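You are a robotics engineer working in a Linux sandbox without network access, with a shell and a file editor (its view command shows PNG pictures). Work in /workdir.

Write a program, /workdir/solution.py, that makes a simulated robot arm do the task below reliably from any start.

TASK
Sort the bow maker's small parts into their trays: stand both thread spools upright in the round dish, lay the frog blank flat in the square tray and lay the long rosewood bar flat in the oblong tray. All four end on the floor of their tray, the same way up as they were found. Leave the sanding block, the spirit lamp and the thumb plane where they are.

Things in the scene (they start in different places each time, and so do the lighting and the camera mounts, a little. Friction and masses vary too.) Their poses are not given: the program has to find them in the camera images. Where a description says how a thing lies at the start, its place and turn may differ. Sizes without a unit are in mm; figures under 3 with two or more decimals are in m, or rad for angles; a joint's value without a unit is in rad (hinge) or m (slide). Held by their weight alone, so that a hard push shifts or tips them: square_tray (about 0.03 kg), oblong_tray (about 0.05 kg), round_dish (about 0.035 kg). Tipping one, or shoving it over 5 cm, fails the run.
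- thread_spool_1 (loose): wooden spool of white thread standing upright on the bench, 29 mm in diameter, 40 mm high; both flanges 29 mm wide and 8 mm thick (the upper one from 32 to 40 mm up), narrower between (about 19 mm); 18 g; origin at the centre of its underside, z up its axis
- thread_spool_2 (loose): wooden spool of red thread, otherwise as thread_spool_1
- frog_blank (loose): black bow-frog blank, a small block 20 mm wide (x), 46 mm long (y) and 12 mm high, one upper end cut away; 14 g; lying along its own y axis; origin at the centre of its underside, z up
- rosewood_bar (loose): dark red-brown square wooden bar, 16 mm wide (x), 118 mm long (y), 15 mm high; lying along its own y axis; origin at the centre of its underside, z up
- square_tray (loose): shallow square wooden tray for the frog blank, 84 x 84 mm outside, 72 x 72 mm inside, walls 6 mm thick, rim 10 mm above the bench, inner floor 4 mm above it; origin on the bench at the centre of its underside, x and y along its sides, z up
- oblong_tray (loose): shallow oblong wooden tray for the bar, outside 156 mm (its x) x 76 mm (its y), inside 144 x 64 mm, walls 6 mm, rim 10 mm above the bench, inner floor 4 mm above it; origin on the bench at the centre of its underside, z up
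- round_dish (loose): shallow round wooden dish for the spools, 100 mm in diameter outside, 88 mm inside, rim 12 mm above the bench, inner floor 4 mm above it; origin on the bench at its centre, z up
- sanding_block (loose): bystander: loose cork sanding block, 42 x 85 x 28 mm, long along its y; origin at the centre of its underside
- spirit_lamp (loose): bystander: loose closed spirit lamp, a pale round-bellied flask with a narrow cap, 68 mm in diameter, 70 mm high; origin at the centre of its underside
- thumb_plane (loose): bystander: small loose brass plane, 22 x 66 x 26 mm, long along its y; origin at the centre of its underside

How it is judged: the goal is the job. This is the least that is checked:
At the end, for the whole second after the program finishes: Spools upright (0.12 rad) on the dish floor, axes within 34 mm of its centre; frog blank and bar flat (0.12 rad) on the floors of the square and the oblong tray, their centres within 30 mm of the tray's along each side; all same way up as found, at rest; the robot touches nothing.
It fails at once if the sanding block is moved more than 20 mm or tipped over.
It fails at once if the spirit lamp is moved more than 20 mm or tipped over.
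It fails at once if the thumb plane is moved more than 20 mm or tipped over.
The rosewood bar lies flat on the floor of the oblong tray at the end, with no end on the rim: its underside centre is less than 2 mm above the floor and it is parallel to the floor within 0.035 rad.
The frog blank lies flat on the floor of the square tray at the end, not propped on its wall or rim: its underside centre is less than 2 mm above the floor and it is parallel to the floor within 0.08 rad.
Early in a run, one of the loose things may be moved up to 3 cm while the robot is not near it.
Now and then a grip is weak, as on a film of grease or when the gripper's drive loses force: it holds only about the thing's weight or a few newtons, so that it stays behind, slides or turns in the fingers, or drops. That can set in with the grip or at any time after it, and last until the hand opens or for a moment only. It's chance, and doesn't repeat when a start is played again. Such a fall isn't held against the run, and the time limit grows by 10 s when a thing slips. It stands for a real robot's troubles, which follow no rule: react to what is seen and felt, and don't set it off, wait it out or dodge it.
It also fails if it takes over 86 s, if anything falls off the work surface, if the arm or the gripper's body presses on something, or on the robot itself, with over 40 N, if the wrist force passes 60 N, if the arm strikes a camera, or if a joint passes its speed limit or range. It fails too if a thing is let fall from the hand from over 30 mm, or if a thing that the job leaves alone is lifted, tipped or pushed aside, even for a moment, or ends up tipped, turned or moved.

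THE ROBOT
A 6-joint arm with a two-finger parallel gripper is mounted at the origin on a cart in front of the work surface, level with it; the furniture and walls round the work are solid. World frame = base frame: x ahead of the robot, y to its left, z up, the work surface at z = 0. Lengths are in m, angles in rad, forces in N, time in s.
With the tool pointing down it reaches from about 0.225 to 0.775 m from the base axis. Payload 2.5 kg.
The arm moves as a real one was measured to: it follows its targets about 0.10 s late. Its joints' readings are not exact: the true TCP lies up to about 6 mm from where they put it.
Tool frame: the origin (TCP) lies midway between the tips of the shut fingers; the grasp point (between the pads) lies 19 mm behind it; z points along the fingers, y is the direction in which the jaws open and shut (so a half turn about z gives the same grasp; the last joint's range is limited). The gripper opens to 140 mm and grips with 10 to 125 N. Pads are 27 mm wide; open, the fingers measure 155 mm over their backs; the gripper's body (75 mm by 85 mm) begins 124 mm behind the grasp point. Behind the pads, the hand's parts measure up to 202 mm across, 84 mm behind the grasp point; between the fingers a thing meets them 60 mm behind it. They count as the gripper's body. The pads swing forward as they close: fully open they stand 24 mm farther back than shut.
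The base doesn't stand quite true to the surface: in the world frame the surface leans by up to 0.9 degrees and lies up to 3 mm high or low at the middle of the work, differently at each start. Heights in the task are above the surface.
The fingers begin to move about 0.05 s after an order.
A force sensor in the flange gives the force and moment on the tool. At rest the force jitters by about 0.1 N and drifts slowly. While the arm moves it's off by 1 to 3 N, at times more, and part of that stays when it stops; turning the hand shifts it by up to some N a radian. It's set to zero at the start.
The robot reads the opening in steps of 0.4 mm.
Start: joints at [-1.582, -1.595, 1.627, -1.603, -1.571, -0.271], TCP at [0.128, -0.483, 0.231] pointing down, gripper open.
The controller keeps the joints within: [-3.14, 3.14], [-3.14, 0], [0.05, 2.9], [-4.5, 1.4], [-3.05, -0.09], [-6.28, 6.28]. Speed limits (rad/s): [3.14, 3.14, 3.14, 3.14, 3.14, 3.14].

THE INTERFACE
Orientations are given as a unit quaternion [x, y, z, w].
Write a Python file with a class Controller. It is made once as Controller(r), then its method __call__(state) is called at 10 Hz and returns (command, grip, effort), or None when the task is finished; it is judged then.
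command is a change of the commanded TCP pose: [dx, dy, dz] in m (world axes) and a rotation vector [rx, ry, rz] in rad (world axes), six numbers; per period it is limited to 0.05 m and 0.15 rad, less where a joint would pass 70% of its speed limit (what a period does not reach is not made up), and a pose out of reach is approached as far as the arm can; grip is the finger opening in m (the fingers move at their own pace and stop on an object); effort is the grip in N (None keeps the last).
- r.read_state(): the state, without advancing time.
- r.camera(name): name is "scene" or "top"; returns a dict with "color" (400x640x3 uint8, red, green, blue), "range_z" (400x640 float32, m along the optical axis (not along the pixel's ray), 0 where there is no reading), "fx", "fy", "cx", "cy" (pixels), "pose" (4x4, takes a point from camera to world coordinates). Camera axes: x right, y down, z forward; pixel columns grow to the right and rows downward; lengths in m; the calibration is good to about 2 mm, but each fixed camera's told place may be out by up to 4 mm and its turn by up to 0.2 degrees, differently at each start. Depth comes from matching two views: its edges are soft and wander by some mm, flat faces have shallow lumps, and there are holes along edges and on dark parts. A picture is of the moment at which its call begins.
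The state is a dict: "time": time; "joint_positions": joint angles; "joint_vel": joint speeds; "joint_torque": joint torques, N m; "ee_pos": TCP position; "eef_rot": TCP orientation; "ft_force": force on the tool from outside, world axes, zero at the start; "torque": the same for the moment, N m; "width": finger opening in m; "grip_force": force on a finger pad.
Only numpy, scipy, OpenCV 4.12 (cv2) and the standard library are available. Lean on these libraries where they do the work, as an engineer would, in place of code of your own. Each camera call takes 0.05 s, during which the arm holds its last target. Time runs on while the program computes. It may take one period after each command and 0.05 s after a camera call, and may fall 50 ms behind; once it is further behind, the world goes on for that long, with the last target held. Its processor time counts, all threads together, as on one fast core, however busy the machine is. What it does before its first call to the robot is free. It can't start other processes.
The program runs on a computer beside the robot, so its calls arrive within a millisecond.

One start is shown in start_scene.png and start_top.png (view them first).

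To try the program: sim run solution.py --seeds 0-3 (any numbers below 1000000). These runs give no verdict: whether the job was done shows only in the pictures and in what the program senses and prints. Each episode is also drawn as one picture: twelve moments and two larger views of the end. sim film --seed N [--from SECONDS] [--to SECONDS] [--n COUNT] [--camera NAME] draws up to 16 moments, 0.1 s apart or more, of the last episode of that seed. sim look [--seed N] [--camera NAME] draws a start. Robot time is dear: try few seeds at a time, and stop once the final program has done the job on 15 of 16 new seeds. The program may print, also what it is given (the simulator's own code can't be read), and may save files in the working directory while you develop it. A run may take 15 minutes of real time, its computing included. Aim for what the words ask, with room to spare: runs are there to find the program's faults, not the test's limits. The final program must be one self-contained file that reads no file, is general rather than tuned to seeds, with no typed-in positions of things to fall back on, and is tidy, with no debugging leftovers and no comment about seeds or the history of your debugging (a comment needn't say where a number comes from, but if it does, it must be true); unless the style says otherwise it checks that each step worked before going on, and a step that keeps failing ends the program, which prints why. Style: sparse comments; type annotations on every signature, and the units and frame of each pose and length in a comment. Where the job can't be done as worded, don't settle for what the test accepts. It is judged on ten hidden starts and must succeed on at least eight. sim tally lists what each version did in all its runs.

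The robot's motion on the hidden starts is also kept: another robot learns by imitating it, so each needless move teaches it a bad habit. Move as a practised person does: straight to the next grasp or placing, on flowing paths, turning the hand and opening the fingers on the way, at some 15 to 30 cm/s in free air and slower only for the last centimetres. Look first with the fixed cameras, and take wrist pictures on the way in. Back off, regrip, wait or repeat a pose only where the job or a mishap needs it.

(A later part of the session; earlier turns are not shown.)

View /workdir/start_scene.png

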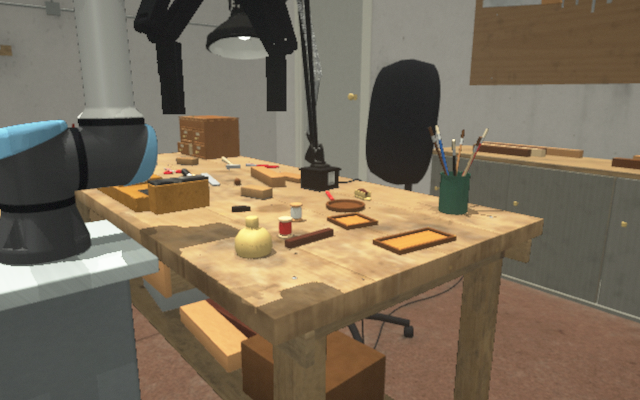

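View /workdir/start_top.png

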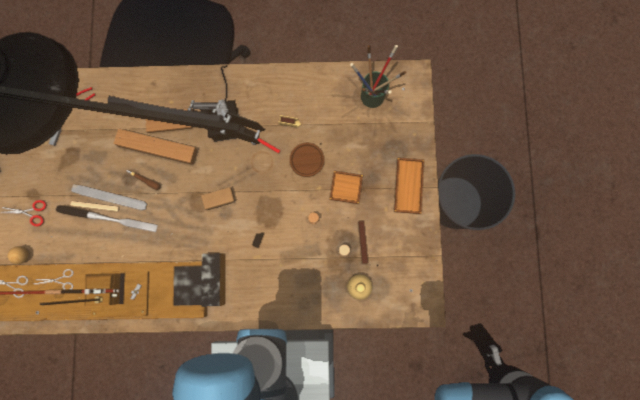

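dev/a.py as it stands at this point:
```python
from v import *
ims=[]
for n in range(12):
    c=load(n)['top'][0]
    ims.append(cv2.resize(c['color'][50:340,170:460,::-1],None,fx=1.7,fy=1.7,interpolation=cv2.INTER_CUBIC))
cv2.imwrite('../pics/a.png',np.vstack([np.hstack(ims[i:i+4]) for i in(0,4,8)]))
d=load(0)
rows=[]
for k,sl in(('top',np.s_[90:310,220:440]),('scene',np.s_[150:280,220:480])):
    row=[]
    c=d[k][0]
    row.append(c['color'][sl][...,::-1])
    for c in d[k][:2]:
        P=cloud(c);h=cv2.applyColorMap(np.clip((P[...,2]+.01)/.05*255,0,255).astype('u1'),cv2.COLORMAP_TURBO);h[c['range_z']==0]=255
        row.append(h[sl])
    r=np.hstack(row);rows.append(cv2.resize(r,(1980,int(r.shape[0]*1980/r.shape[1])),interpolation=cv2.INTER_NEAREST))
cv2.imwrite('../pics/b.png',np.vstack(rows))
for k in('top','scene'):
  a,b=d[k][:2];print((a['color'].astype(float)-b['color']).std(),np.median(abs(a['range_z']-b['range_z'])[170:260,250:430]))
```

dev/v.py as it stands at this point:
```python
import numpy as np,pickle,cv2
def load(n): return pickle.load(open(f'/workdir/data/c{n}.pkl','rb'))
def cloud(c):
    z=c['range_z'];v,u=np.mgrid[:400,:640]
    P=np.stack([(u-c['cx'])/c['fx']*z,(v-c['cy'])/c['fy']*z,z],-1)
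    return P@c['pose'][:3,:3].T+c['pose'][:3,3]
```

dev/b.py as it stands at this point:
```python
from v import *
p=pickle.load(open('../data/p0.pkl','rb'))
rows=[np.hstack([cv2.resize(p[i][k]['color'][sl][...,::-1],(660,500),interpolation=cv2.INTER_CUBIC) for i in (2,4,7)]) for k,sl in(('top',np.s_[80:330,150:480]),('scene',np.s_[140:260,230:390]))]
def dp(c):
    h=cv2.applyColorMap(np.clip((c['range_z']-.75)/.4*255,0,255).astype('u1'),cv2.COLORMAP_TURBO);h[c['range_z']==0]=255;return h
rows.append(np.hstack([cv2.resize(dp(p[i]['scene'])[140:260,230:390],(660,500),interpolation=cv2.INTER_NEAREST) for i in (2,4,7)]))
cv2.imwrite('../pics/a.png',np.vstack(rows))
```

```bash
cd /workdir; cat > solution.py <<'E'
"""Sort the bow maker's spools, frog blank and bar into their trays.

Lengths are in m, angles in rad, forces in N, times in s. Frames:
  world  the robot's base frame, as its joint readings or a camera's told pose give it;
  bench  x, y as the top camera sees them, z the height above the bench;
  own    a thing's frame: origin under its centre, x along its length, z up;
  hand   origin between the finger tips, y across the jaws, z up when the hand points down.
"""
from __future__ import annotations

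import itertools
from dataclasses import dataclass, field
from typing import Any, Callable, Generator, Iterable

import cv2
import numpy as np
from scipy.spatial.transform import Rotation, Slerp

cv2.setNumThreads(1)

Array = np.ndarray
Command = tuple[Array, float, float]
Steps = Generator[Command, None, Any]

PERIOD = 0.1
REACH = (0.225, 0.775)  # m from the base axis
PAD_WIDTH, PAD_THICKNESS, PAD_LENGTH = 0.027, 0.0075, 0.06  # m along hand x, y, z
FINGER_LINK = 0.1  # m, the radius on which the pads swing
TRAY_WALL, TRAY_FLOOR = 0.006, 0.004  # m, thickness
SLOT_RADIUS = 0.020  # m from the dish's centre to a spool's axis
RELEASE_HEIGHT = 0.001  # m above a tray's floor
RELEASE_GAP = 0.005  # m by which each pad leaves a part
SIDE_MARGIN, TOP_MARGIN = 0.010, 0.009  # m kept from what is passed on the way
LOOK_DISTANCE = 0.11  # m short of a goal, where the picture on the way in is taken
SPEED, ACCELERATION, TURN_RATE = 0.28, 0.9, 1.1  # m/s, m/s^2, rad/s
GRIP_FORCE = 14.0  # light, so that a part pressed on its tray gives way in the fingers
BUMP_FORCE = 7.0
MAX_TRIES = 4

# Weights on log red, log green, log blue and height (1/m) that set a thing off from its ground.
TRAY_CUE = (3.5, -3.8, 0.0, 0.0)
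BAR_CUE = (1.4, -2.1, 0.0, 0.0)
FROG_CUE = (-0.9, 0.0, 0.0, 0.0)
FLANGE_CUE = (2.0, 0.0, 0.0, 45.0)
RED_CUE = (1.2, -1.2, 0.0, 0.0)
WHITE_CUE = (-2.0, 0.0, 2.0, 0.0)
MIN_MATCH = 0.3


class Failure(Exception):
    """The job can't be carried on."""


class Mishap(Exception):
    """A step went wrong and can be tried again."""


def turn(points: Array, yaw: float) -> Array:
    """Rotate points (..., 2 or 3) about z."""
    c, s = np.cos(yaw), np.sin(yaw)
    out = np.array(points, float)
    out[..., :2] = out[..., :2] @ np.array([[c, s], [-s, c]])
    return out


def nearest_yaw(yaw: float, to: float, symmetry: float = np.pi) -> float:
    return to + (yaw - to + symmetry / 2) % symmetry - symmetry / 2


def heading(vector: Array) -> float:
    return float(np.arctan2(vector[1], vector[0]))


def pointing_down(yaw: float) -> Rotation:
    """Tool orientation in the world, its x axis at the given yaw."""
    return Rotation.from_euler("xz", [np.pi, yaw])


def pad_setback(width: float) -> float:
    """How far (m) the finger tips stand behind the TCP at an opening of width (m)."""
    return FINGER_LINK * (0.9988 - np.sqrt(1 - (width / 2 / FINGER_LINK - 0.049) ** 2))


def grid(*axes: Iterable[float]) -> Array:
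    return np.stack(np.meshgrid(*axes, indexing="ij"), -1).reshape(-1, len(axes))


def box_distance(points: Array, half: Iterable[float]) -> Array:
    """Signed distance (m) in plan from a centred rectangle with the given half sides."""
    over = np.abs(points[..., :2]) - half
    return np.linalg.norm(np.maximum(over, 0), axis=-1) + np.minimum(over.max(-1), 0)


@dataclass(eq=False)
class Thing:
    name: str
    size: tuple[float, float, float]  # m along own x, y, z
    cue: tuple[float, ...]
    round: bool = False
    tray: Thing | None = None  # where a part belongs; None for a tray
    hold_height: float = 0.0  # m, own z of the finger tips when it is held
    pos: Array = field(default_factory=lambda: np.zeros(3))  # m, bench
    yaw: float = 0.0  # rad, bench
    scene_bias: Array = field(default_factory=lambda: np.zeros(2))  # m, bench: scene view minus top view
    placed: bool = False
    checked: bool = False
    tries: int = 0

    @property
    def is_spool(self) -> bool:
        return self.round and self.tray is not None

    def distance(self, points: Array) -> Array:
        """Signed distance (m) in plan of bench points from the footprint."""
        local = turn(points[..., :2] - self.pos[:2], -self.yaw)
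        if self.round:
            return np.linalg.norm(local, axis=-1) - self.size[0] / 2
        return box_distance(local, np.array(self.size[:2]) / 2)

    def top(self, points: Array) -> Array:
        """Bench height (m) of the upper side over bench points, 0 beside the thing."""
        depth = -self.distance(points)
        height = np.where((depth > TRAY_WALL + 1e-4) & (self.tray is None), TRAY_FLOOR, self.size[2])
        return np.where(depth > -1e-4, self.pos[2] + height, 0.0)

    def surface(self) -> Array:
        """Bench points (m) spread over the upper side."""
        plan = grid(*(np.linspace(-s / 2, s / 2, round(s / 0.003) + 1) for s in self.size[:2]))
        plan = turn(plan, self.yaw) + self.pos[:2]
        points = np.c_[plan, self.top(plan)]
        return points[points[:, 2] > 0]

    def solid(self, camera: str) -> Array:
        """Corners (m, own frame) of the convex body whose outline the camera is matched against."""
        x, y, z = self.size
        if not self.round:
            return grid((-x / 2, x / 2), (-y / 2, y / 2), (0, z))
        radius, levels = x / 2, (0, z)
        if self.is_spool:  # the upper flange's face, or the thread
            radius, levels = (radius, (z,)) if camera == "top" else (0.0125, (0.009, 0.031))
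        angle, level = grid(np.arange(20) * np.pi / 10, levels).T
        return np.c_[radius * np.cos(angle), radius * np.sin(angle), level]


@dataclass
class Match:
    xy: Array  # m, bench
    yaw: float  # rad, bench
    score: float
    seen: float  # share of the outline in view


def sample(image: Array, pixels: Array) -> Array:
    """Interpolate an image at pixels (n, m, 2)."""
    return cv2.remap(image, pixels.astype(np.float32), None, cv2.INTER_LINEAR, borderMode=cv2.BORDER_REPLICATE)


def outline(pixels: Array) -> tuple[Array, Array, Array]:
    """Points on the convex hull of pixels, their outward normals, and weights that favour short sides."""
    hull = cv2.convexHull(pixels.astype(np.float32))[:, 0].astype(float)
    sides = np.roll(hull, -1, 0) - hull
    lengths = np.linalg.norm(sides, axis=1) + 1e-9
    counts = np.clip(np.round(lengths / 2), 1, 10).astype(int)
    side = np.repeat(np.arange(len(hull)), counts)
    along = np.concatenate([(np.arange(n) + 0.5) / n for n in counts])
    weights = (np.minimum(lengths, np.sqrt(6 * lengths)) / counts)[side]
    normals = (sides[:, ::-1] * (1, -1) / lengths[:, None])[side]
    return hull[side] + along[:, None] * sides[side], normals, weights / weights.sum()


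class View:
    """One picture, tied to the bench frame."""

    def __init__(self, name: str, picture: dict[str, Any], bench_to_world: Array) -> None:
        self.name = name
        self.colour = picture["color"]
        self.depth = picture["range_z"]  # m along the optical axis
        self.focal = np.array([picture["fx"], picture["fy"]])
        self.centre = np.array([picture["cx"], picture["cy"]])
        self.to_bench = np.linalg.inv(bench_to_world) @ picture["pose"]  # 4x4, m, camera to bench
        self.to_camera = np.linalg.inv(self.to_bench)
        rows, columns = self.depth.shape
        x = ((np.arange(columns) - self.centre[0]) / self.focal[0]).astype(np.float32)
        y = ((np.arange(rows) - self.centre[1]) / self.focal[1]).astype(np.float32)
        rays = cv2.merge([self.depth * x, self.depth * y[:, None], self.depth])
        self.points = cv2.transform(rays, self.to_bench[:3])  # m, bench
        valid = self.depth > 0
        self.height = cv2.medianBlur(np.where(valid, self.points[..., 2], np.float32(0)), 3)
        self.nearest = cv2.erode(np.where(valid, self.depth, np.float32(9)), np.ones((5, 5), np.uint8))
        logs = cv2.LUT(self.colour, np.log(np.arange(256, dtype=np.float32) + 8))
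        self.channels = cv2.merge([*cv2.split(logs), self.height])

    def project(self, points: Array) -> tuple[Array, Array]:
        """Pixels and depths (m) of bench points."""
        p = points @ self.to_camera[:3, :3].T + self.to_camera[:3, 3]
        return p[..., :2] / p[..., 2:] * self.focal + self.centre, p[..., 2]

    def cue(self, thing: Thing) -> Array:
        weights = FLANGE_CUE if thing.is_spool and self.name == "top" else thing.cue
        return cv2.transform(self.channels, np.array([weights], np.float32))

    def heights(self, points: Array) -> Array:
        """Bench height (m) of what is seen in line with bench points (n, m, 3)."""
        return sample(self.height, self.project(points)[0])

    def best(self, thing: Thing, cue: Array, places: Array, yaws: Iterable[float]) -> Match:
        """The place (m, bench xy) and yaw at which the thing's outline has the most contrast."""
        solid = thing.solid(self.name)
        middles = np.c_[places, np.full(len(places), thing.pos[2])] + solid.mean(0)
        centres, depths = self.project(middles)
        anchor = middles.mean(0)
        anchor_pixel, anchor_depth = self.project(anchor)
        matches = []
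        for yaw in yaws:
            corners, corner_depths = self.project(anchor + turn(solid - solid.mean(0), yaw))
            edge, normals, weights = outline(corners - anchor_pixel)
            edge = centres[:, None].astype(np.float32) + edge.astype(np.float32)
            step = (1.2 * normals).astype(np.float32)
            contrast = np.tanh(sample(cue, edge - step) - sample(cue, edge + step))
            front = depths + corner_depths.min() - anchor_depth - (0.06 if self.name == "top" else 0.02)
            visible = sample(self.nearest, edge) > front[:, None]
            seen = visible @ weights
            scores = (contrast * visible) @ weights / np.maximum(seen, 0.7)
            i = scores.argmax()
            matches.append(Match(places[i], yaw, scores[i], seen[i]))
        return max(matches, key=lambda match: match.score)

    def search(self, thing: Thing, places: Array, yaws: Iterable[float]) -> Match:
        """Like best, then refined."""
        cue = self.cue(thing)
        match = self.best(thing, cue, places, (0.0,) if thing.round else yaws)
        for step in (0.0015, 0.0005):  # m
            steps = np.arange(-3, 4) * step
            turns = (0.0,) if thing.round else np.arange(-2, 3) * step * 30
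            match = self.best(thing, cue, match.xy + grid(steps, steps), match.yaw + np.array(turns))
        return match

    def search_near(self, thing: Thing, xy: Array, radius: float, turns: Iterable[float] = (0.0,)) -> Match:
        """Search within radius (m) of xy (m, bench) and by turns from the thing's last yaw."""
        steps = np.arange(-radius, radius + 1e-6, 0.004)
        offsets = grid(steps, steps)
        return self.search(thing, xy + offsets[np.hypot(*offsets.T) < radius + 0.002], thing.yaw + np.array(turns))


def within_reach(points: Array) -> Array:
    radius = np.hypot(points[..., 0], points[..., 1])
    return (radius > REACH[0]) & (radius < REACH[1]) & (points[..., 0] > 0.15)


def fit_bench(points: Array) -> Array:
    """The 4x4 map (m) from bench to world, from world points that lie mostly on the bench."""
    points = points[np.abs(points[:, 2]) < 0.025].astype(float)
    if len(points) < 500:
        raise Failure("a camera doesn't see the bench")
    design = np.c_[points[:, :2], np.ones(len(points))]
    keep = np.ones(len(points), bool)
    for tolerance in (0.008, 0.005, 0.004, 0.003, 0.003, 0.003, 0.003):  # m
        plane = np.linalg.solve(design[keep].T @ design[keep], design[keep].T @ points[keep, 2])
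        keep = np.abs(design @ plane - points[:, 2]) < tolerance
    bench_to_world = np.eye(4)
    bench_to_world[2, [0, 1, 3]] = plane
    return bench_to_world


class Bench:
    """What the cameras have shown of the things on the bench."""

    def __init__(self, robot: Any) -> None:
        self.robot = robot
        self.dish = Thing("round dish", (0.100, 0.100, 0.012), TRAY_CUE, round=True)
        oblong = Thing("oblong tray", (0.156, 0.076, 0.010), TRAY_CUE)
        square = Thing("square tray", (0.084, 0.084, 0.010), TRAY_CUE)
        self.trays = [oblong, self.dish, square]
        self.spools = [Thing(name, (0.029, 0.029, 0.040), cue, round=True, tray=self.dish, hold_height=0.015)
                       for name, cue in (("white spool", WHITE_CUE), ("red spool", RED_CUE))]
        self.parts = [Thing("rosewood bar", (0.118, 0.016, 0.015), BAR_CUE, tray=oblong, hold_height=0.0055),
                      Thing("frog blank", (0.046, 0.020, 0.012), FROG_CUE, tray=square, hold_height=0.0045),
                      *self.spools]
        self.things = self.trays + self.parts
        self.to_world = {"top": np.eye(4), "scene": np.eye(4)}  # 4x4, m, bench to each camera's world
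        self.clutter = np.zeros((0, 3))  # m, bench: points on everything else

    def view(self, camera: str) -> View:
        return View(camera, self.robot.camera(camera), self.to_world[camera])

    def survey(self, hand: Array) -> None:
        """Find everything and tie the two cameras together; hand is the TCP (m, bench)."""
        pictures = {name: self.robot.camera(name) for name in self.to_world}
        clouds = {name: View(name, picture, np.eye(4)).points[picture["range_z"] > 0]
                  for name, picture in pictures.items()}
        self.to_world["top"] = fit_bench(clouds["top"][within_reach(clouds["top"])][::4])
        top = View("top", pictures["top"], self.to_world["top"])
        for i, thing in enumerate(self.things):
            if not self.find(top, thing, self.things[:i]):
                raise Failure(f"can't find the {thing.name}")
        flanges = np.array([[spool.pos + (0, 0, spool.size[2]) for spool in self.spools]])
        red, _, blue, _ = sample(top.channels, top.project(flanges)[0])[0].T
        if np.diff(red - blue)[0] > 0:  # the white thread is wound on the more orange wood
            self.spools[0].pos, self.spools[1].pos = self.spools[1].pos, self.spools[0].pos
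        self.map_clutter(top, hand)

        places = np.array([thing.pos[:2] for thing in self.things])
        plan = clouds["scene"][:, :2]
        around = ((plan > places.min(0) - 0.1) & (plan < places.max(0) + 0.1)).all(1)
        self.to_world["scene"] = fit_bench(clouds["scene"][around])
        scene = View("scene", pictures["scene"], self.to_world["scene"])
        matches = {thing: scene.search_near(thing, thing.pos[:2], 0.016) for thing in self.things}
        shifts = {thing: match.xy - thing.pos[:2] for thing, match in matches.items()
                  if match.score > MIN_MATCH and match.seen > 0.7}
        if len(shifts) < 2:
            raise Failure("the two cameras don't agree")
        shift = np.median(list(shifts.values()), axis=0)
        self.to_world["scene"][:, 3] += self.to_world["scene"][:, :2] @ shift
        for thing, own in shifts.items():
            thing.scene_bias = np.clip(own - shift, -0.005, 0.005)

    def find(self, top: View, thing: Thing, others: list[Thing]) -> bool:
        """Look for a thing anywhere in reach, apart from the others."""
        pixels = np.s_[:, :] if thing.tray and not thing.round else np.s_[::2, ::2]
        cue = top.cue(thing)[pixels]
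        points, height = top.points[pixels], top.height[pixels]
        area = within_reach(points) & (height > -0.008) & (top.depth[pixels] > 0)
        ground = np.median(cue[area])
        lowest = thing.size[2] - 0.008 if thing.tray else -0.008
        fits = (height > lowest) & (height < thing.size[2] + (0.014 if thing.tray else 0.003))
        stands_out = cue > ground + MIN_MATCH
        if thing.tray is None:
            stands_out = cv2.erode(stands_out.astype(np.uint8), np.ones((7, 7), np.uint8)) > 0
        places = points[area & fits & stands_out][:, :2].astype(float)
        for other in others:
            if (other.tray is None) == (thing.tray is None):
                places = places[other.distance(places) > 0.004]
        if thing.is_spool:
            ring = np.array([turn(np.array([0.027, 0, 0]), angle) for angle in np.arange(8) * np.pi / 4])
            flanges = np.c_[places, np.full(len(places), thing.size[2])]
            places = places[(top.heights(flanges[:, None] + ring) < 0.02).sum(1) >= 6] if len(places) else places
        if not len(places):
            return False
        thing.pos[2] = 0.0
        match = top.search(thing, places, np.arange(0, np.pi, np.pi / (30 if thing.size[0] > 0.1 else 15)))
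        print(thing.name, len(places), match)  # DEBUG
        if match.score < MIN_MATCH:
            return False
        self.put(thing, match.xy, match.yaw)
        return True

    def put(self, thing: Thing, xy: Array, yaw: float) -> None:
        """Note a thing at xy (m, bench), resting on whatever lies under it."""
        thing.pos, thing.yaw = np.r_[xy, 0.0], yaw
        if thing.tray:
            axis = xy + turn(grid(np.linspace(-0.5, 0.5, 25) * (thing.size[0] - 0.004), (0,)), yaw)
            under = np.max([tray.top(axis) for tray in self.trays], axis=0)
            thing.pos[2] = (under[:13].max() + under[12:].max()) / 2

    def track(self, view: View, thing: Thing) -> bool | None:
        """Follow a thing that may have been shifted a little. True: found, False: gone, None: hidden."""
        bias = thing.scene_bias if view.name == "scene" else np.zeros(2)
        here = view.best(thing, view.cue(thing), (thing.pos[:2] + bias)[None], (thing.yaw,))
        match = view.search_near(thing, here.xy, 0.036, (-0.3, -0.15, 0.0, 0.15, 0.3))
        middle = np.r_[match.xy, thing.pos[2]] + thing.solid(view.name).mean(0)
        pixel, depth = view.project(middle[None, None])
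        solid = abs(sample(view.nearest, pixel)[0, 0] - depth[0, 0]) < 0.03 + thing.size[0] / 2
        twin = any(other is not thing and other.is_spool and thing.is_spool and other.distance(match.xy) < 0
                   for other in self.parts)
        if match.score < MIN_MATCH or match.seen < 0.6 or twin or not solid:
            return False if here.seen > 0.8 else None
        clearly_moved = match.score > max(here.score + 0.15, 0.45) and np.linalg.norm(match.xy - here.xy) > 0.005
        if clearly_moved or (view.name == "top" and match.seen > 0.95 and here.seen > 0.95):
            if np.linalg.norm(match.xy - here.xy) > 0.003: print(f"   {view.name} {thing.name} moved", ((match.xy - here.xy) * 1e3).round(1), round(match.yaw - thing.yaw, 2), np.round([here.score, here.seen, match.score, match.seen], 2))  # DEBUG
            self.put(thing, match.xy - bias, match.yaw)
        return True

    def map_clutter(self, top: View, hand: Array) -> None:
        """Renew the clutter wherever the arm, its TCP at hand (m, bench), leaves the view free."""
        free = cv2.dilate((top.height > 0.15).astype(np.uint8), np.ones((11, 11), np.uint8)) == 0
        new = top.points[free & (top.height > 0.018) & (top.depth > 0)].astype(float)
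        new = new[within_reach(new) & (np.linalg.norm(new[:, :2] - hand[:2], axis=1) > 0.11)]
        for thing in self.parts:
            new = new[thing.distance(new) > 0.012]
        old = self.clutter
        if len(old):
            hidden = sample(free.astype(np.float32), top.project(old[None])[0])[0] < 1
            old = old[hidden | (np.linalg.norm(old[:, :2] - hand[:2], axis=1) <= 0.11)]
        self.clutter = np.r_[old, new]

    def obstacles(self, without: Thing | None = None) -> Array:
        """Bench points (m) on top of everything."""
        return np.concatenate([self.clutter] + [thing.surface() for thing in self.things if thing is not without])

    def is_home(self, part: Thing) -> bool:
        """Whether the part lies within the walls of its tray, and a spool leaves room for the other."""
        if part.is_spool:
            return 0.010 < np.linalg.norm(part.pos[:2] - self.dish.pos[:2]) < 0.030
        return bool(part.tray.distance(part.surface()).max() < -TRAY_WALL - 0.0005)


def locate_fingers(scene: View, tcp: Array, rotation: Rotation, width: float) -> Array | None:
    """Where the TCP is seen minus where it is said to be (tcp), in m in the bench frame; None if unclear."""
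    axes = rotation.as_matrix()
    tip = -pad_setback(width)
    spans = [(side * width / 2, side * (width / 2 + PAD_THICKNESS)) for side in (-1, 1)]
    pads = [grid((-PAD_WIDTH / 2, PAD_WIDTH / 2), span, (tip, tip - 0.04)) @ axes.T + tcp for span in spans]
    outlines = [outline(scene.project(pad)[0]) for pad in pads]
    edge, normals, _ = (np.concatenate(column) for column in zip(*outlines))
    keep = normals[:, 1] > -0.5
    edge, normals = edge[keep], normals[keep]
    at_tip = normals[:, 1] > 0.5
    depth = scene.project(tcp)[1]
    brightness = scene.colour[..., 0].astype(np.float32)
    shift = np.zeros(2)  # pixels
    for step, count in ((1.0, 7), (0.15, 6)):
        steps = np.arange(-count, count + 1) * step
        shifts = shift + grid(steps, steps)
        pixels = shifts[:, None] + edge
        contrast = sample(brightness, pixels + 0.8 * normals) - sample(brightness, pixels - 0.8 * normals)
        contrast *= sample(scene.nearest, pixels) > depth - 0.06
        i = contrast.sum(1).argmax()
        shift = shifts[i]
    inner = sample(brightness, (shift + edge - 1.5 * normals)[None])[0]
    clear = (contrast[i] > 30) & (inner < 90)
    if clear[at_tip].mean() < 0.5 or clear[~at_tip].mean() < 0.4:
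        return None
    offset = scene.to_bench[:3, :2] @ (shift / scene.focal * depth)

    ray = tcp - scene.to_bench[:3, 3]
    facing = axes[:, 1] @ ray / np.linalg.norm(ray)
    if abs(facing) > 0.35:  # the pads' broad faces give a range
        levels = [min(span) if facing > 0 else max(span) for span in spans]
        faces = grid((-0.004, 0, 0.004), levels, tip - np.linspace(0.01, 0.045, 12)) @ axes.T + tcp + offset
        pixels, depths = scene.project(faces)
        columns, rows = np.round(pixels).astype(int).T
        errors = scene.depth[rows.clip(0, len(scene.depth) - 1), columns.clip(0, scene.depth.shape[1] - 1)] - depths
        errors = errors[np.abs(errors) < 0.015]
        if len(errors) > 15:
            offset += ray / depth * np.median(errors)
    return offset


@dataclass
class Pose:
    pos: Array  # m, bench: midway between the finger tips
    yaw: float  # rad, bench: the hand's x axis


@dataclass
class Grasp:
    pose: Pose
    opening: float  # m


def plan_grasp(part: Thing, obstacles: Array, yaw: float) -> Grasp | None:
    """The roomiest grasp on a part, near the given yaw (rad, bench); None if the fingers fit nowhere."""
    near = obstacles[np.linalg.norm(obstacles[:, :2] - part.pos[:2], axis=1) < 0.11]
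    yaws = yaw + np.arange(-6, 6) * np.pi / 12 if part.round else [nearest_yaw(part.yaw, yaw)]
    slides = (0.0,) if part.round else np.linspace(-0.25, 0.25, 5) * part.size[0]  # m, own x
    low = part.pos[2] + part.hold_height
    over_rim = np.clip(0.0135, low, part.pos[2] + part.size[2] - 0.003)
    best, best_merit = None, -np.inf
    for angle, slide, height in itertools.product(yaws, slides, {low, over_rim}):
        pos = np.r_[part.pos[:2] + turn(np.array([slide, 0.0]), angle), height]
        local = turn(near - pos, -angle)
        local = local[local[:, 2] > -0.0025]
        for gap in (0.013, 0.009, 0.006, 0.004):  # m between each pad and the part
            back = part.size[1] / 2 + gap + PAD_THICKNESS
            room = min(gap, box_distance(local, (PAD_WIDTH / 2, back)).min(initial=1),
                       box_distance(local[local[:, 2] > PAD_LENGTH], (0.02, back + 0.025)).min(initial=1))
            merit = room - 0.002 * abs(angle - yaw) - 0.1 * abs(slide) - 0.5 * (height - low)
            if room > 0.002 and merit > best_merit:
                best, best_merit = Grasp(Pose(pos, angle), part.size[1] + 2 * gap), merit
    return best


def plan_path(start: Pose, goal: Pose, obstacles: Array, boxes: list[tuple[float, float, float]],
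              speed: float = 0.0) -> list[Pose]:
    """An arch from start to goal, one pose per period, entered at the given speed (m/s).

    Each of the boxes (m, hand frame: half x, half y, z of the underside) is kept clear of the obstacles.
    """
    run = goal.pos[:2] - start.pos[:2]
    distance = max(np.linalg.norm(run), 1e-6)

    def yaw_at(share: Array) -> Array:
        return start.yaw + (goal.yaw - start.yaw) * share ** 2 * (3 - 2 * share)

    stations = np.linspace(0, 1, int(distance / 0.01) + 2)
    middle = start.pos[:2] + run / 2
    near = obstacles[box_distance(turn(obstacles[:, :2] - middle, -heading(run)), (distance / 2, 0)) < 0.1]
    floor = np.zeros(len(stations))  # m, the least height of the finger tips
    for i, share in enumerate(stations):
        local = np.abs(turn(near[:, :2] - start.pos[:2] - share * run, -yaw_at(share)))
        for x, y, z in boxes:
            under = (local[:, 0] < x + SIDE_MARGIN) & (local[:, 1] < y + SIDE_MARGIN)
            floor[i] = max(floor[i], near[under, 2].max(initial=0) + TOP_MARGIN - z)

    leave = max(start.pos[2], floor[0] - 0.004)
    enter = max(goal.pos[2], floor[-1] - 0.004)
    bend = min(0.5, 0.08 / distance)
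    t = np.linspace(0, 1, 30)[:, None]
    for level in max(floor.max(), enter + 0.015) + np.arange(30) * 0.004:
        first = max(level, leave + (0.015 if leave < level and not speed else 0.0))
        a, b = np.array([0.0, first]), np.array([1.0, level])  # share of the way, height
        curve = np.r_[[(0, start.pos[2])],
                      (1 - t) ** 2 * (0, leave) + 2 * t * (1 - t) * a + t ** 2 * (a + bend * (b - a)),
                      (1 - t) ** 2 * (b - bend * (b - a)) + 2 * t * (1 - t) * b + t ** 2 * (1, enter),
                      [(1, goal.pos[2])]]
        if (np.interp(stations, *curve.T) >= floor)[1:-1].all():
            break

    arc = np.r_[0, np.cumsum(np.hypot(*(np.diff(curve, axis=0) * (distance, 1)).T))]
    s = np.linspace(0, arc[-1] + 1e-6, 150)
    ds = s[1]
    share, height = (np.interp(s, arc, column) for column in curve.T)
    slope = np.arctan2(np.gradient(height), np.gradient(share) * distance)
    limit = np.minimum.reduce([np.full(len(s), SPEED), 0.03 + 3.5 * (s[-1] - s),
                               np.sqrt(1.5 * ACCELERATION * ds / (np.abs(np.gradient(slope)) + 1e-9)),
                               TURN_RATE * ds / (np.abs(np.gradient(yaw_at(share))) + 1e-9)])
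    limit[0], limit[-1] = speed, 0.0
    v = np.sqrt((limit ** 2 + 2 * ACCELERATION * np.abs(s - s[:, None])).min(1))
    times = np.r_[0, np.cumsum(2 * ds / (v[1:] + v[:-1]))]
    ticks = np.linspace(0, times[-1], int(np.ceil(times[-1] / PERIOD)) + 1)[1:]
    return [Pose(np.r_[start.pos[:2] + u * run, z], yaw_at(u))
            for u, z in zip(np.interp(ticks, times, share), np.interp(ticks, times, height))]


class Controller:
    def __init__(self, r: Any) -> None:
        self.robot = r
        self.bench = Bench(r)
        self.steps = self.run()
        self.state: dict[str, Any] = {}
        self.tcp, self.rotation = np.zeros(3), Rotation.identity()  # m, world: as commanded
        self.pose = Pose(np.zeros(3), 0.0)  # the same in the bench frame
        self.speed = 0.0  # m/s
        self.opening = 0.0  # m, as commanded
        self.sightings: list[Array] = []  # m, bench: results of locate_fingers
        self.offset = np.zeros(3)  # m, bench: the correction in use
        self.held: Thing | None = None

    def __call__(self, state: dict[str, Any]) -> Command | None:
        self.state = state
        try:
            return next(self.steps, None)
        except Failure as failure:
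            print(f"Stopped at {state['time']:.1f} s: {failure}")
            return None

    def run(self) -> Steps:
        self.tcp, self.rotation = np.array(self.state["ee_pos"]), Rotation.from_quat(self.state["eef_rot"])
        self.opening = self.state["width"]
        self.bench.survey(self.tcp)
        self.pose = Pose(self.to_bench(self.tcp), heading(self.rotation.apply((1, 0, 0))))
        parts = self.bench.parts
        while not all(part.checked for part in parts):
            if all(part.placed for part in parts):
                yield from self.inspect(min((part for part in parts if not part.checked), key=self.distance_to))
                continue
            part = self.next_part()
            try:
                yield from self.pick(part)
                yield from self.place(part)
            except Mishap as mishap:
                self.note(part, str(mishap))
                yield from self.recover(part)
        print(f"All four parts are in their trays after {self.state['time']:.1f} s.")

    def note(self, part: Thing, trouble: str) -> None:
        print(f"{self.state['time']:.1f} s, {part.name}: {trouble}")
        part.placed = part.checked = False
        part.tries += 1
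        if part.tries >= MAX_TRIES:
            raise Failure(f"the {part.name} went wrong {part.tries} times")

    def distance_to(self, thing: Thing) -> float:
        """In plan (m) from the hand."""
        return float(np.linalg.norm(thing.pos[:2] - self.pose.pos[:2]))

    def next_part(self) -> Thing:
        """Spools first, since they stand in the way and need the least exact height; else the nearest."""
        waiting = [part for part in self.bench.parts if not part.placed]
        for part in sorted(waiting, key=lambda part: (not part.is_spool, self.distance_to(part))):
            if self.grasp_for(part):
                return part
        raise Failure(f"no room for the fingers at the {waiting[0].name}")

    def grasp_for(self, part: Thing) -> Grasp | None:
        yaw = heading(self.slot(part)) if part.is_spool else self.pose.yaw
        return plan_grasp(part, self.bench.obstacles(without=part), nearest_yaw(yaw, self.pose.yaw))

    def slot(self, spool: Thing) -> Array:
        """From the dish's centre to the spool's place in it (m, bench xy); the far side is filled first."""
        other = next(other for other in self.bench.spools if other is not spool)
        away = self.bench.dish.pos[:2] - other.pos[:2]
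        distance = np.linalg.norm(away)
        return away / distance * max(SLOT_RADIUS, min(0.038 - distance, 0.026))

    def pick(self, part: Thing) -> Steps:
        def goal() -> Grasp:
            grasp = self.grasp_for(part)
            if grasp is None:
                raise Mishap("no room for the fingers")
            return grasp

        yield from self.travel(goal, part)
        self.opening = 0.0
        yield from self.hold(1)
        self.look_round(part)
        for _ in range(6):
            yield from self.hold(1)
            if self.state["grip_force"] > 0.6 * GRIP_FORCE:
                break
        print("   grip", part.name, round(self.state["time"], 2), self.state["width"], round(self.state["grip_force"], 1), (self.offset * 1e3).round(1))  # DEBUG
        if not -0.003 < self.state["width"] - part.size[1] < 0.004:
            raise Mishap(f"the fingers closed to {1000 * self.state['width']:.0f} mm")
        self.held = part

    def place(self, part: Thing) -> Steps:
        tray = part.tray
        slide, _, height = turn(self.pose.pos - part.pos, -self.pose.yaw)  # m, own frame: the hand on the part

        def goal() -> Grasp:
            if part.is_spool:
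                xy, yaw = tray.pos[:2] + self.slot(part), nearest_yaw(heading(self.slot(part)), self.pose.yaw)
                if not any(spool.placed for spool in self.bench.spools):
                    yaw = self.pose.yaw
            else:
                yaw = nearest_yaw(tray.yaw, self.pose.yaw, np.pi / 2 if tray.size[0] == tray.size[1] else np.pi)
                xy = tray.pos[:2] + turn(np.array([slide, 0.0]), yaw)
            return Grasp(Pose(np.r_[xy, TRAY_FLOOR + RELEASE_HEIGHT + height], yaw), 0.0)

        load = (part.size[0] / 2 + abs(slide), part.size[1] / 2, -height)
        yield from self.travel(goal, tray, load)
        yield from self.release()
        self.bench.put(part, self.pose.pos[:2] - turn(np.array([slide, 0.0]), self.pose.yaw), self.pose.yaw)
        part.placed = True
        self.look_round(part)
        yield from self.hold(1)
        if self.state["width"] < part.size[1] + RELEASE_GAP:
            yield from self.hold(2)
            if self.state["width"] < part.size[1] + RELEASE_GAP:
                raise Failure("the fingers don't open")

    def release(self) -> Steps:
        self.opening = max(self.state["width"], self.held.size[1] if self.held else 0.0) + 2 * RELEASE_GAP
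        self.held = None
        yield from self.hold(1)

    def recover(self, part: Thing) -> Steps:
        """Let go, and find out where the part is now."""
        yield from self.release()
        spot = self.pose.pos.copy()
        yield from self.stand_aside(spot)
        for _ in range(3):
            top = self.bench.view("top")
            for thing in self.bench.trays:
                self.bench.track(top, thing)
            if self.bench.find(top, part, [other for other in self.bench.parts if other is not part]):
                part.placed = part.checked = self.bench.is_home(part)
                self.look_round(None)
                return
            yield from self.hold(3)
        raise Failure(f"can't find the {part.name} again")

    def inspect(self, part: Thing) -> Steps:
        yield from self.stand_aside(part.pos)
        self.look_round(None)
        if part.placed and not part.checked:
            self.note(part, "not seen in its tray")
            yield from self.recover(part)

    def stand_aside(self, spot: Array) -> Steps:
        """Draw the hand back until the top camera sees the spot (m, bench)."""
        xy = spot[:2] + turn(np.array([-0.12, -0.09]), heading(spot))
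        xy *= max(1.0, (REACH[0] + 0.05) / np.linalg.norm(xy))
        goal = Grasp(Pose(np.r_[xy, 0.1], self.pose.yaw), self.opening)
        yield from self.travel(lambda: goal)

    def look_round(self, at_hand: Thing | None) -> None:
        """Bring up to date what the top camera sees, and check the parts already placed."""
        top = self.bench.view("top")
        for thing in self.bench.things:
            if thing is at_hand or (at_hand and thing is at_hand.tray and at_hand.placed):
                continue
            found = self.bench.track(top, thing)
            if thing.placed and found:
                thing.checked = self.bench.is_home(thing)
                if not thing.checked:
                    self.note(thing, "not well in its tray")
            elif thing.placed and found is False:
                thing.checked = False
            if thing.placed: print("   check", thing.name, found, (turn(thing.pos - thing.tray.pos, -thing.tray.yaw) * 1e3).round(1))  # DEBUG
        self.bench.map_clutter(top, self.pose.pos)

    def look_ahead(self, target: Thing) -> bool:
        """See the target, and the fingers if they are empty; True if the target has moved."""
        state = self.robot.read_state()
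        scene = self.bench.view("scene")
        if self.held is None:
            offset = locate_fingers(scene, self.to_bench(state["ee_pos"]), Rotation.from_quat(state["eef_rot"]),
                                    state["width"])
            print("   fingers", round(state["time"], 2), None if offset is None else (offset * 1e3).round(1))  # DEBUG
            if offset is not None:
                self.sightings.append(offset)
        before = target.pos
        self.bench.track(scene, target)
        return target.pos is not before

    def travel(self, goal: Callable[[], Grasp], target: Thing | None = None,
               load: tuple[float, float, float] | None = None) -> Steps:
        """Go to a goal that depends on the target; load is the held part as a box (see plan_path)."""
        def plan() -> tuple[Grasp, list[Pose]]:
            grasp = goal()
            back = max(grasp.opening, min(self.state["width"], 0.06)) / 2 + PAD_THICKNESS
            boxes = [(PAD_WIDTH / 2, back, 0.0), (0.02, back + 0.025, PAD_LENGTH)] + ([load] if load else [])
            return grasp, plan_path(self.pose, grasp.pose, self.bench.obstacles(self.held), boxes, self.speed)

        start = self.pose.pos
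        grasp, path = plan()
        looked = target is None
        force = self.state["ft_force"][2]
        while path:
            left = np.linalg.norm(grasp.pose.pos[:2] - self.pose.pos[:2])
            under_way = np.linalg.norm(self.pose.pos[:2] - start[:2]) > 0.003 or left < 0.003
            if under_way:
                self.opening = grasp.opening
            if under_way and left < LOOK_DISTANCE and not looked:
                if self.look_ahead(target):
                    grasp, path = plan()
                looked = bool(self.sightings) or left < 0.003
                if looked and not self.sightings and not target.round:
                    raise Mishap("the fingers weren't seen, so their height is unknown")
            yield self.step(path.pop(0))
            if self.held: print(f"      {self.state['time']:.2f} w {self.state['width'] * 1e3:.1f} g {self.state['grip_force']:.1f}", self.state["ft_force"].round(1), (self.pose.pos * 1e3).round()) if abs(self.state["grip_force"] - GRIP_FORCE) > 2 else None  # DEBUG
            if self.held and self.state["width"] < self.held.size[1] - 0.004:
                raise Mishap("slipped from the fingers")
            if left > 0.003:
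                force = self.state["ft_force"][2]
            elif self.state["ft_force"][2] - force > BUMP_FORCE:
                print("   bump", self.state["ft_force"][2] - force, self.pose.pos[2] - grasp.pose.pos[2])  # DEBUG
                if self.held:
                    return
                yield self.step(Pose(self.pose.pos + (0, 0, 0.015), self.pose.yaw))
                raise Mishap("the fingers met something")

    def hold(self, periods: int) -> Steps:
        for _ in range(periods):
            yield self.step(self.pose)

    def to_bench(self, point: Array) -> Array:
        """A world point (m) in the bench frame, without the correction for the joint readings."""
        return np.linalg.solve(self.bench.to_world["scene"], np.r_[point, 1])[:3]

    def step(self, pose: Pose) -> Command:
        """The command that takes the hand to a pose, easing in the latest correction."""
        if self.sightings:
            self.offset += np.clip(np.median(self.sightings[-3:], axis=0) - self.offset, -0.002, 0.002)
        tcp = (self.bench.to_world["scene"] @ np.r_[pose.pos - self.offset, 1])[:3]
        rotation = pointing_down(pose.yaw)
        command = np.r_[tcp - self.tcp, (rotation * self.rotation.inv()).as_rotvec()]
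        self.speed = np.linalg.norm(pose.pos - self.pose.pos) / PERIOD
        self.tcp, self.rotation, self.pose = tcp, rotation, pose
        return command, self.opening, GRIP_FORCE
E
cat > dev/t.py <<'E'
import sys,time;sys.path.insert(0,'..')
from v import *
import solution as S
np.set_printoptions(precision=1,suppress=True,linewidth=200)
class Rb:
    def __init__(s,d): s.d=d
    def camera(s,n): c=s.d[n]; return c[0] if isinstance(c,list) else c
def draw(b,v,sl,f):
    im=cv2.resize(v.colour[sl][...,::-1],None,fx=f,fy=f,interpolation=cv2.INTER_CUBIC)
    for t in b.things:
        q=(v.project(S.turn(t.solid(v.name),t.yaw)+t.pos)[0]-[sl[1].start,sl[0].start]+.5)*f-.5
        cv2.polylines(im,[cv2.convexHull(q.round().astype('i4'))],True,(0,255,0) if t.name!='red spool' else (255,0,0))
    return im
if __name__=='__main__':
  T=[]
  for n in range(12):
    d=load(n);b=S.Bench(Rb(d));t=time.process_time();b.survey(d['st']['ee_pos'])
    print(n,round(time.process_time()-t,2),b.to_world['scene'][:2,3]*1e3,[t.scene_bias*1e3 for t in b.things],len(b.clutter))
    T.append(np.vstack([draw(b,b.view('top'),np.s_[120:290,245:445],2.4),draw(b,b.view('scene'),np.s_[180:270,230:470],2)]))
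  cv2.imwrite('../pics/a.png',np.vstack([np.hstack(T[i:i+4]) for i in(0,4,8)]))
E
cd dev; python3 t.py | sed -e 's/np.float64//g' -e 's/\(\.[0-9][0-9]\)[0-9]*/\1/g' -e 's/Match.*score/score/'
```

View /workdir/pics/a.png

```text
oblong tray 281 score=(0.62), seen=(0.99))
round dish 140 score=(0.64), seen=(1.00))
square tray 69 score=(0.62), seen=(1.00))
rosewood bar 1346 score=(0.67), seen=(1.00))
frog blank 1539 score=(0.65), seen=(1.0))
white spool 29 score=(0.92), seen=(1.0))
red spool 14 score=(0.90), seen=(0.99))
0 0.35 [-4.5 -4.5] [array([1.5, 1. ]), array([3. , 2.5]), array([1.5, 1. ]), array([-1.5, -1. ]), array([0., 0.]), array([-2.5, -5. ]), array([-4.5, -5. ])] 14344
oblong tray 298 score=(0.64), seen=(0.99))
round dish 133 score=(0.65), seen=(0.99))
square tray 61 score=(0.62), seen=(0.99))
rosewood bar 1447 score=(0.69), seen=(1.00))
frog blank 1795 score=(0.65), seen=(1.00))
white spool 24 score=(0.92), seen=(0.99))
red spool 15 score=(0.89), seen=(0.99))
1 0.34 [ -3.2 -15. ] [array([0.8, 1.5]), array([3.2, 5. ]), array([-0.8,  0.5]), array([ 1.2, -0.5]), array([0., 0.]), array([-1.3, -1.5]), array([-3.8, -4. ])] 13690
oblong tray 264 score=(0.64), seen=(1.0))
round dish 135 score=(0.70), seen=(0.99))
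square tray 68 score=(0.64), seen=(1.00))
rosewood bar 1349 score=(0.67), seen=(0.99))
frog blank 1674 score=(0.66), seen=(0.99))
white spool 29 score=(0.92), seen=(0.99))
red spool 16 score=(0.93), seen=(1.0))
2 0.32 [-9. -2.] [array([0., 0.]), array([1.5, 3.5]), array([0.5, 1. ]), array([-1.5, -3.5]), array([0., 0.]), array([0., 0.]), array([-3.5, -2. ])] 13282
oblong tray 282 score=(0.65), seen=(1.00))
round dish 145 score=(0.69), seen=(1.00))
square tray 72 score=(0.63), seen=(1.00))
rosewood bar 1227 score=(0.70), seen=(0.99))
frog blank 1076 score=(0.65), seen=(1.00))
white spool 24 score=(0.90), seen=(1.0))
red spool 13 score=(0.87), seen=(1.0))
3 0.3 [-2.   4.5] [array([0., 0.]), array([1.5, 2.5]), array([0., 0.]), array([1. , 0.5]), array([0., 0.]), array([-2.5, -5. ]), array([-3., -4.])] 13755
oblong tray 221 score=(0.64), seen=(1.0))
round dish 121 score=(0.72), seen=(0.99))
square tray 46 score=(0.60), seen=(0.99))
rosewood bar 1382 score=(0.71), seen=(1.0))
frog blank 1274 score=(0.65), seen=(1.00))
white spool 29 score=(0.93), seen=(1.0))
red spool 14 score=(0.89), seen=(1.0))
4 0.32 [-3.8 -4. ] [array([-0.7,  0. ]), array([0.2, 0.5]), array([2.8, 1. ]), array([2.8, 0. ]), array([0., 0.]), array([-2.2, -4.5]), array([-0.2, -2. ])] 13879
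oblong tray 247 score=(0.61), seen=(1.0))
round dish 126 score=(0.68), seen=(1.00))
square tray 63 score=(0.55), seen=(1.0))
rosewood bar 1166 score=(0.72), seen=(1.0))
frog blank 1305 score=(0.69), seen=(1.00))
white spool 24 score=(0.91), seen=(1.0))
red spool 12 score=(0.91), seen=(1.0))
5 0.3 [-2.  -3.3] [array([1. , 1.3]), array([ 0. , -1.3]), array([1. , 0.8]), array([-0. ,  0.8]), array([0., 0.]), array([-1. , -2.3]), array([-1.5, -0.8])] 13422
oblong tray 273 score=(0.54), seen=(1.0))
round dish 132 score=(0.57), seen=(0.99))
square tray 66 score=(0.45), seen=(0.99))
rosewood bar 1045 score=(0.62), seen=(1.0))
frog blank 928 score=(0.61), seen=(1.00))
white spool 26 score=(0.92), seen=(1.0))
red spool 14 score=(0.90), seen=(1.0))
6 0.31 [-4.2 -1.5] [array([1.2, 2.5]), array([-0.2,  0.5]), array([0.2, 0.5]), array([-0.8, -1. ]), array([0., 0.]), array([ 0.2, -0.5]), array([-2.3, -2. ])] 13093
oblong tray 288 score=(0.66), seen=(0.99))
round dish 148 score=(0.73), seen=(1.0))
square tray 71 score=(0.64), seen=(1.0))
rosewood bar 1282 score=(0.71), seen=(1.0))
frog blank 1165 score=(0.68), seen=(1.00))
white spool 26 score=(0.94), seen=(1.0))
red spool 16 score=(0.92), seen=(1.0))
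7 0.33 [-5.  -3.5] [array([ 0.5, -0.5]), array([-0.5,  2. ]), array([0.5, 0.5]), array([0., 0.]), array([0., 0.]), array([-3. , -3.5]), array([0., 0.])] 13636
oblong tray 289 score=(0.68), seen=(0.99))
round dish 133 score=(0.75), seen=(1.00))
square tray 64 score=(0.66), seen=(1.0))
rosewood bar 1285 score=(0.72), seen=(0.99))
frog blank 1130 score=(0.65), seen=(1.0))
white spool 29 score=(0.87), seen=(1.0))
red spool 14 score=(0.88), seen=(0.99))
8 0.33 [-0.5 -1. ] [array([0.5, 0.5]), array([-0.5, -0.5]), array([1., 1.]), array([1.5, 1. ]), array([0., 0.]), array([-2., -5.]), array([-4.5, -5. ])] 14113
oblong tray 262 score=(0.66), seen=(0.99))
round dish 138 score=(0.76), seen=(1.0))
square tray 68 score=(0.65), seen=(1.00))
rosewood bar 1027 score=(0.71), seen=(0.99))
frog blank 1031 score=(0.59), seen=(0.99))
white spool 23 score=(0.94), seen=(0.99))
red spool 13 score=(0.92), seen=(0.99))
9 0.37 [-10.8  -4.3] [array([-1.7, -0.8]), array([1.3, 2.8]), array([0.7, 2.3]), array([1.8, 0.3]), array([0., 0.]), array([-2.2, -0.8]), array([-0.7, -0.3])] 13174
oblong tray 249 score=(0.61), seen=(1.00))
round dish 128 score=(0.69), seen=(1.0))
square tray 62 score=(0.63), seen=(0.99))
rosewood bar 962 score=(0.60), seen=(0.99))
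frog blank 1368 score=(0.55), seen=(1.00))
white spool 27 score=(0.87), seen=(1.00))
red spool 13 score=(0.86), seen=(1.0))
10 0.3 [-3.3 -4.5] [array([0.7, 0.5]), array([0.3, 2.5]), array([-0.3, -0.5]), array([1.3, 0. ]), array([0., 0.]), array([-2.7, -2.5]), array([-3.7,  0. ])] 13459
oblong tray 273 score=(0.60), seen=(1.0))
round dish 139 score=(0.64), seen=(1.00))
square tray 68 score=(0.60), seen=(0.99))
rosewood bar 1343 score=(0.67), seen=(1.00))
frog blank 1830 score=(0.61), seen=(1.0))
white spool 30 score=(0.93), seen=(0.99))
red spool 17 score=(0.92), seen=(1.0))
11 0.37 [ 1.  -2.5] [array([1.5, 2.5]), array([-1.,  0.]), array([2. , 2.5]), array([0., 0.]), array([0., 0.]), array([ 0. , -0.5]), array([-2. , -0.5])] 14014
```

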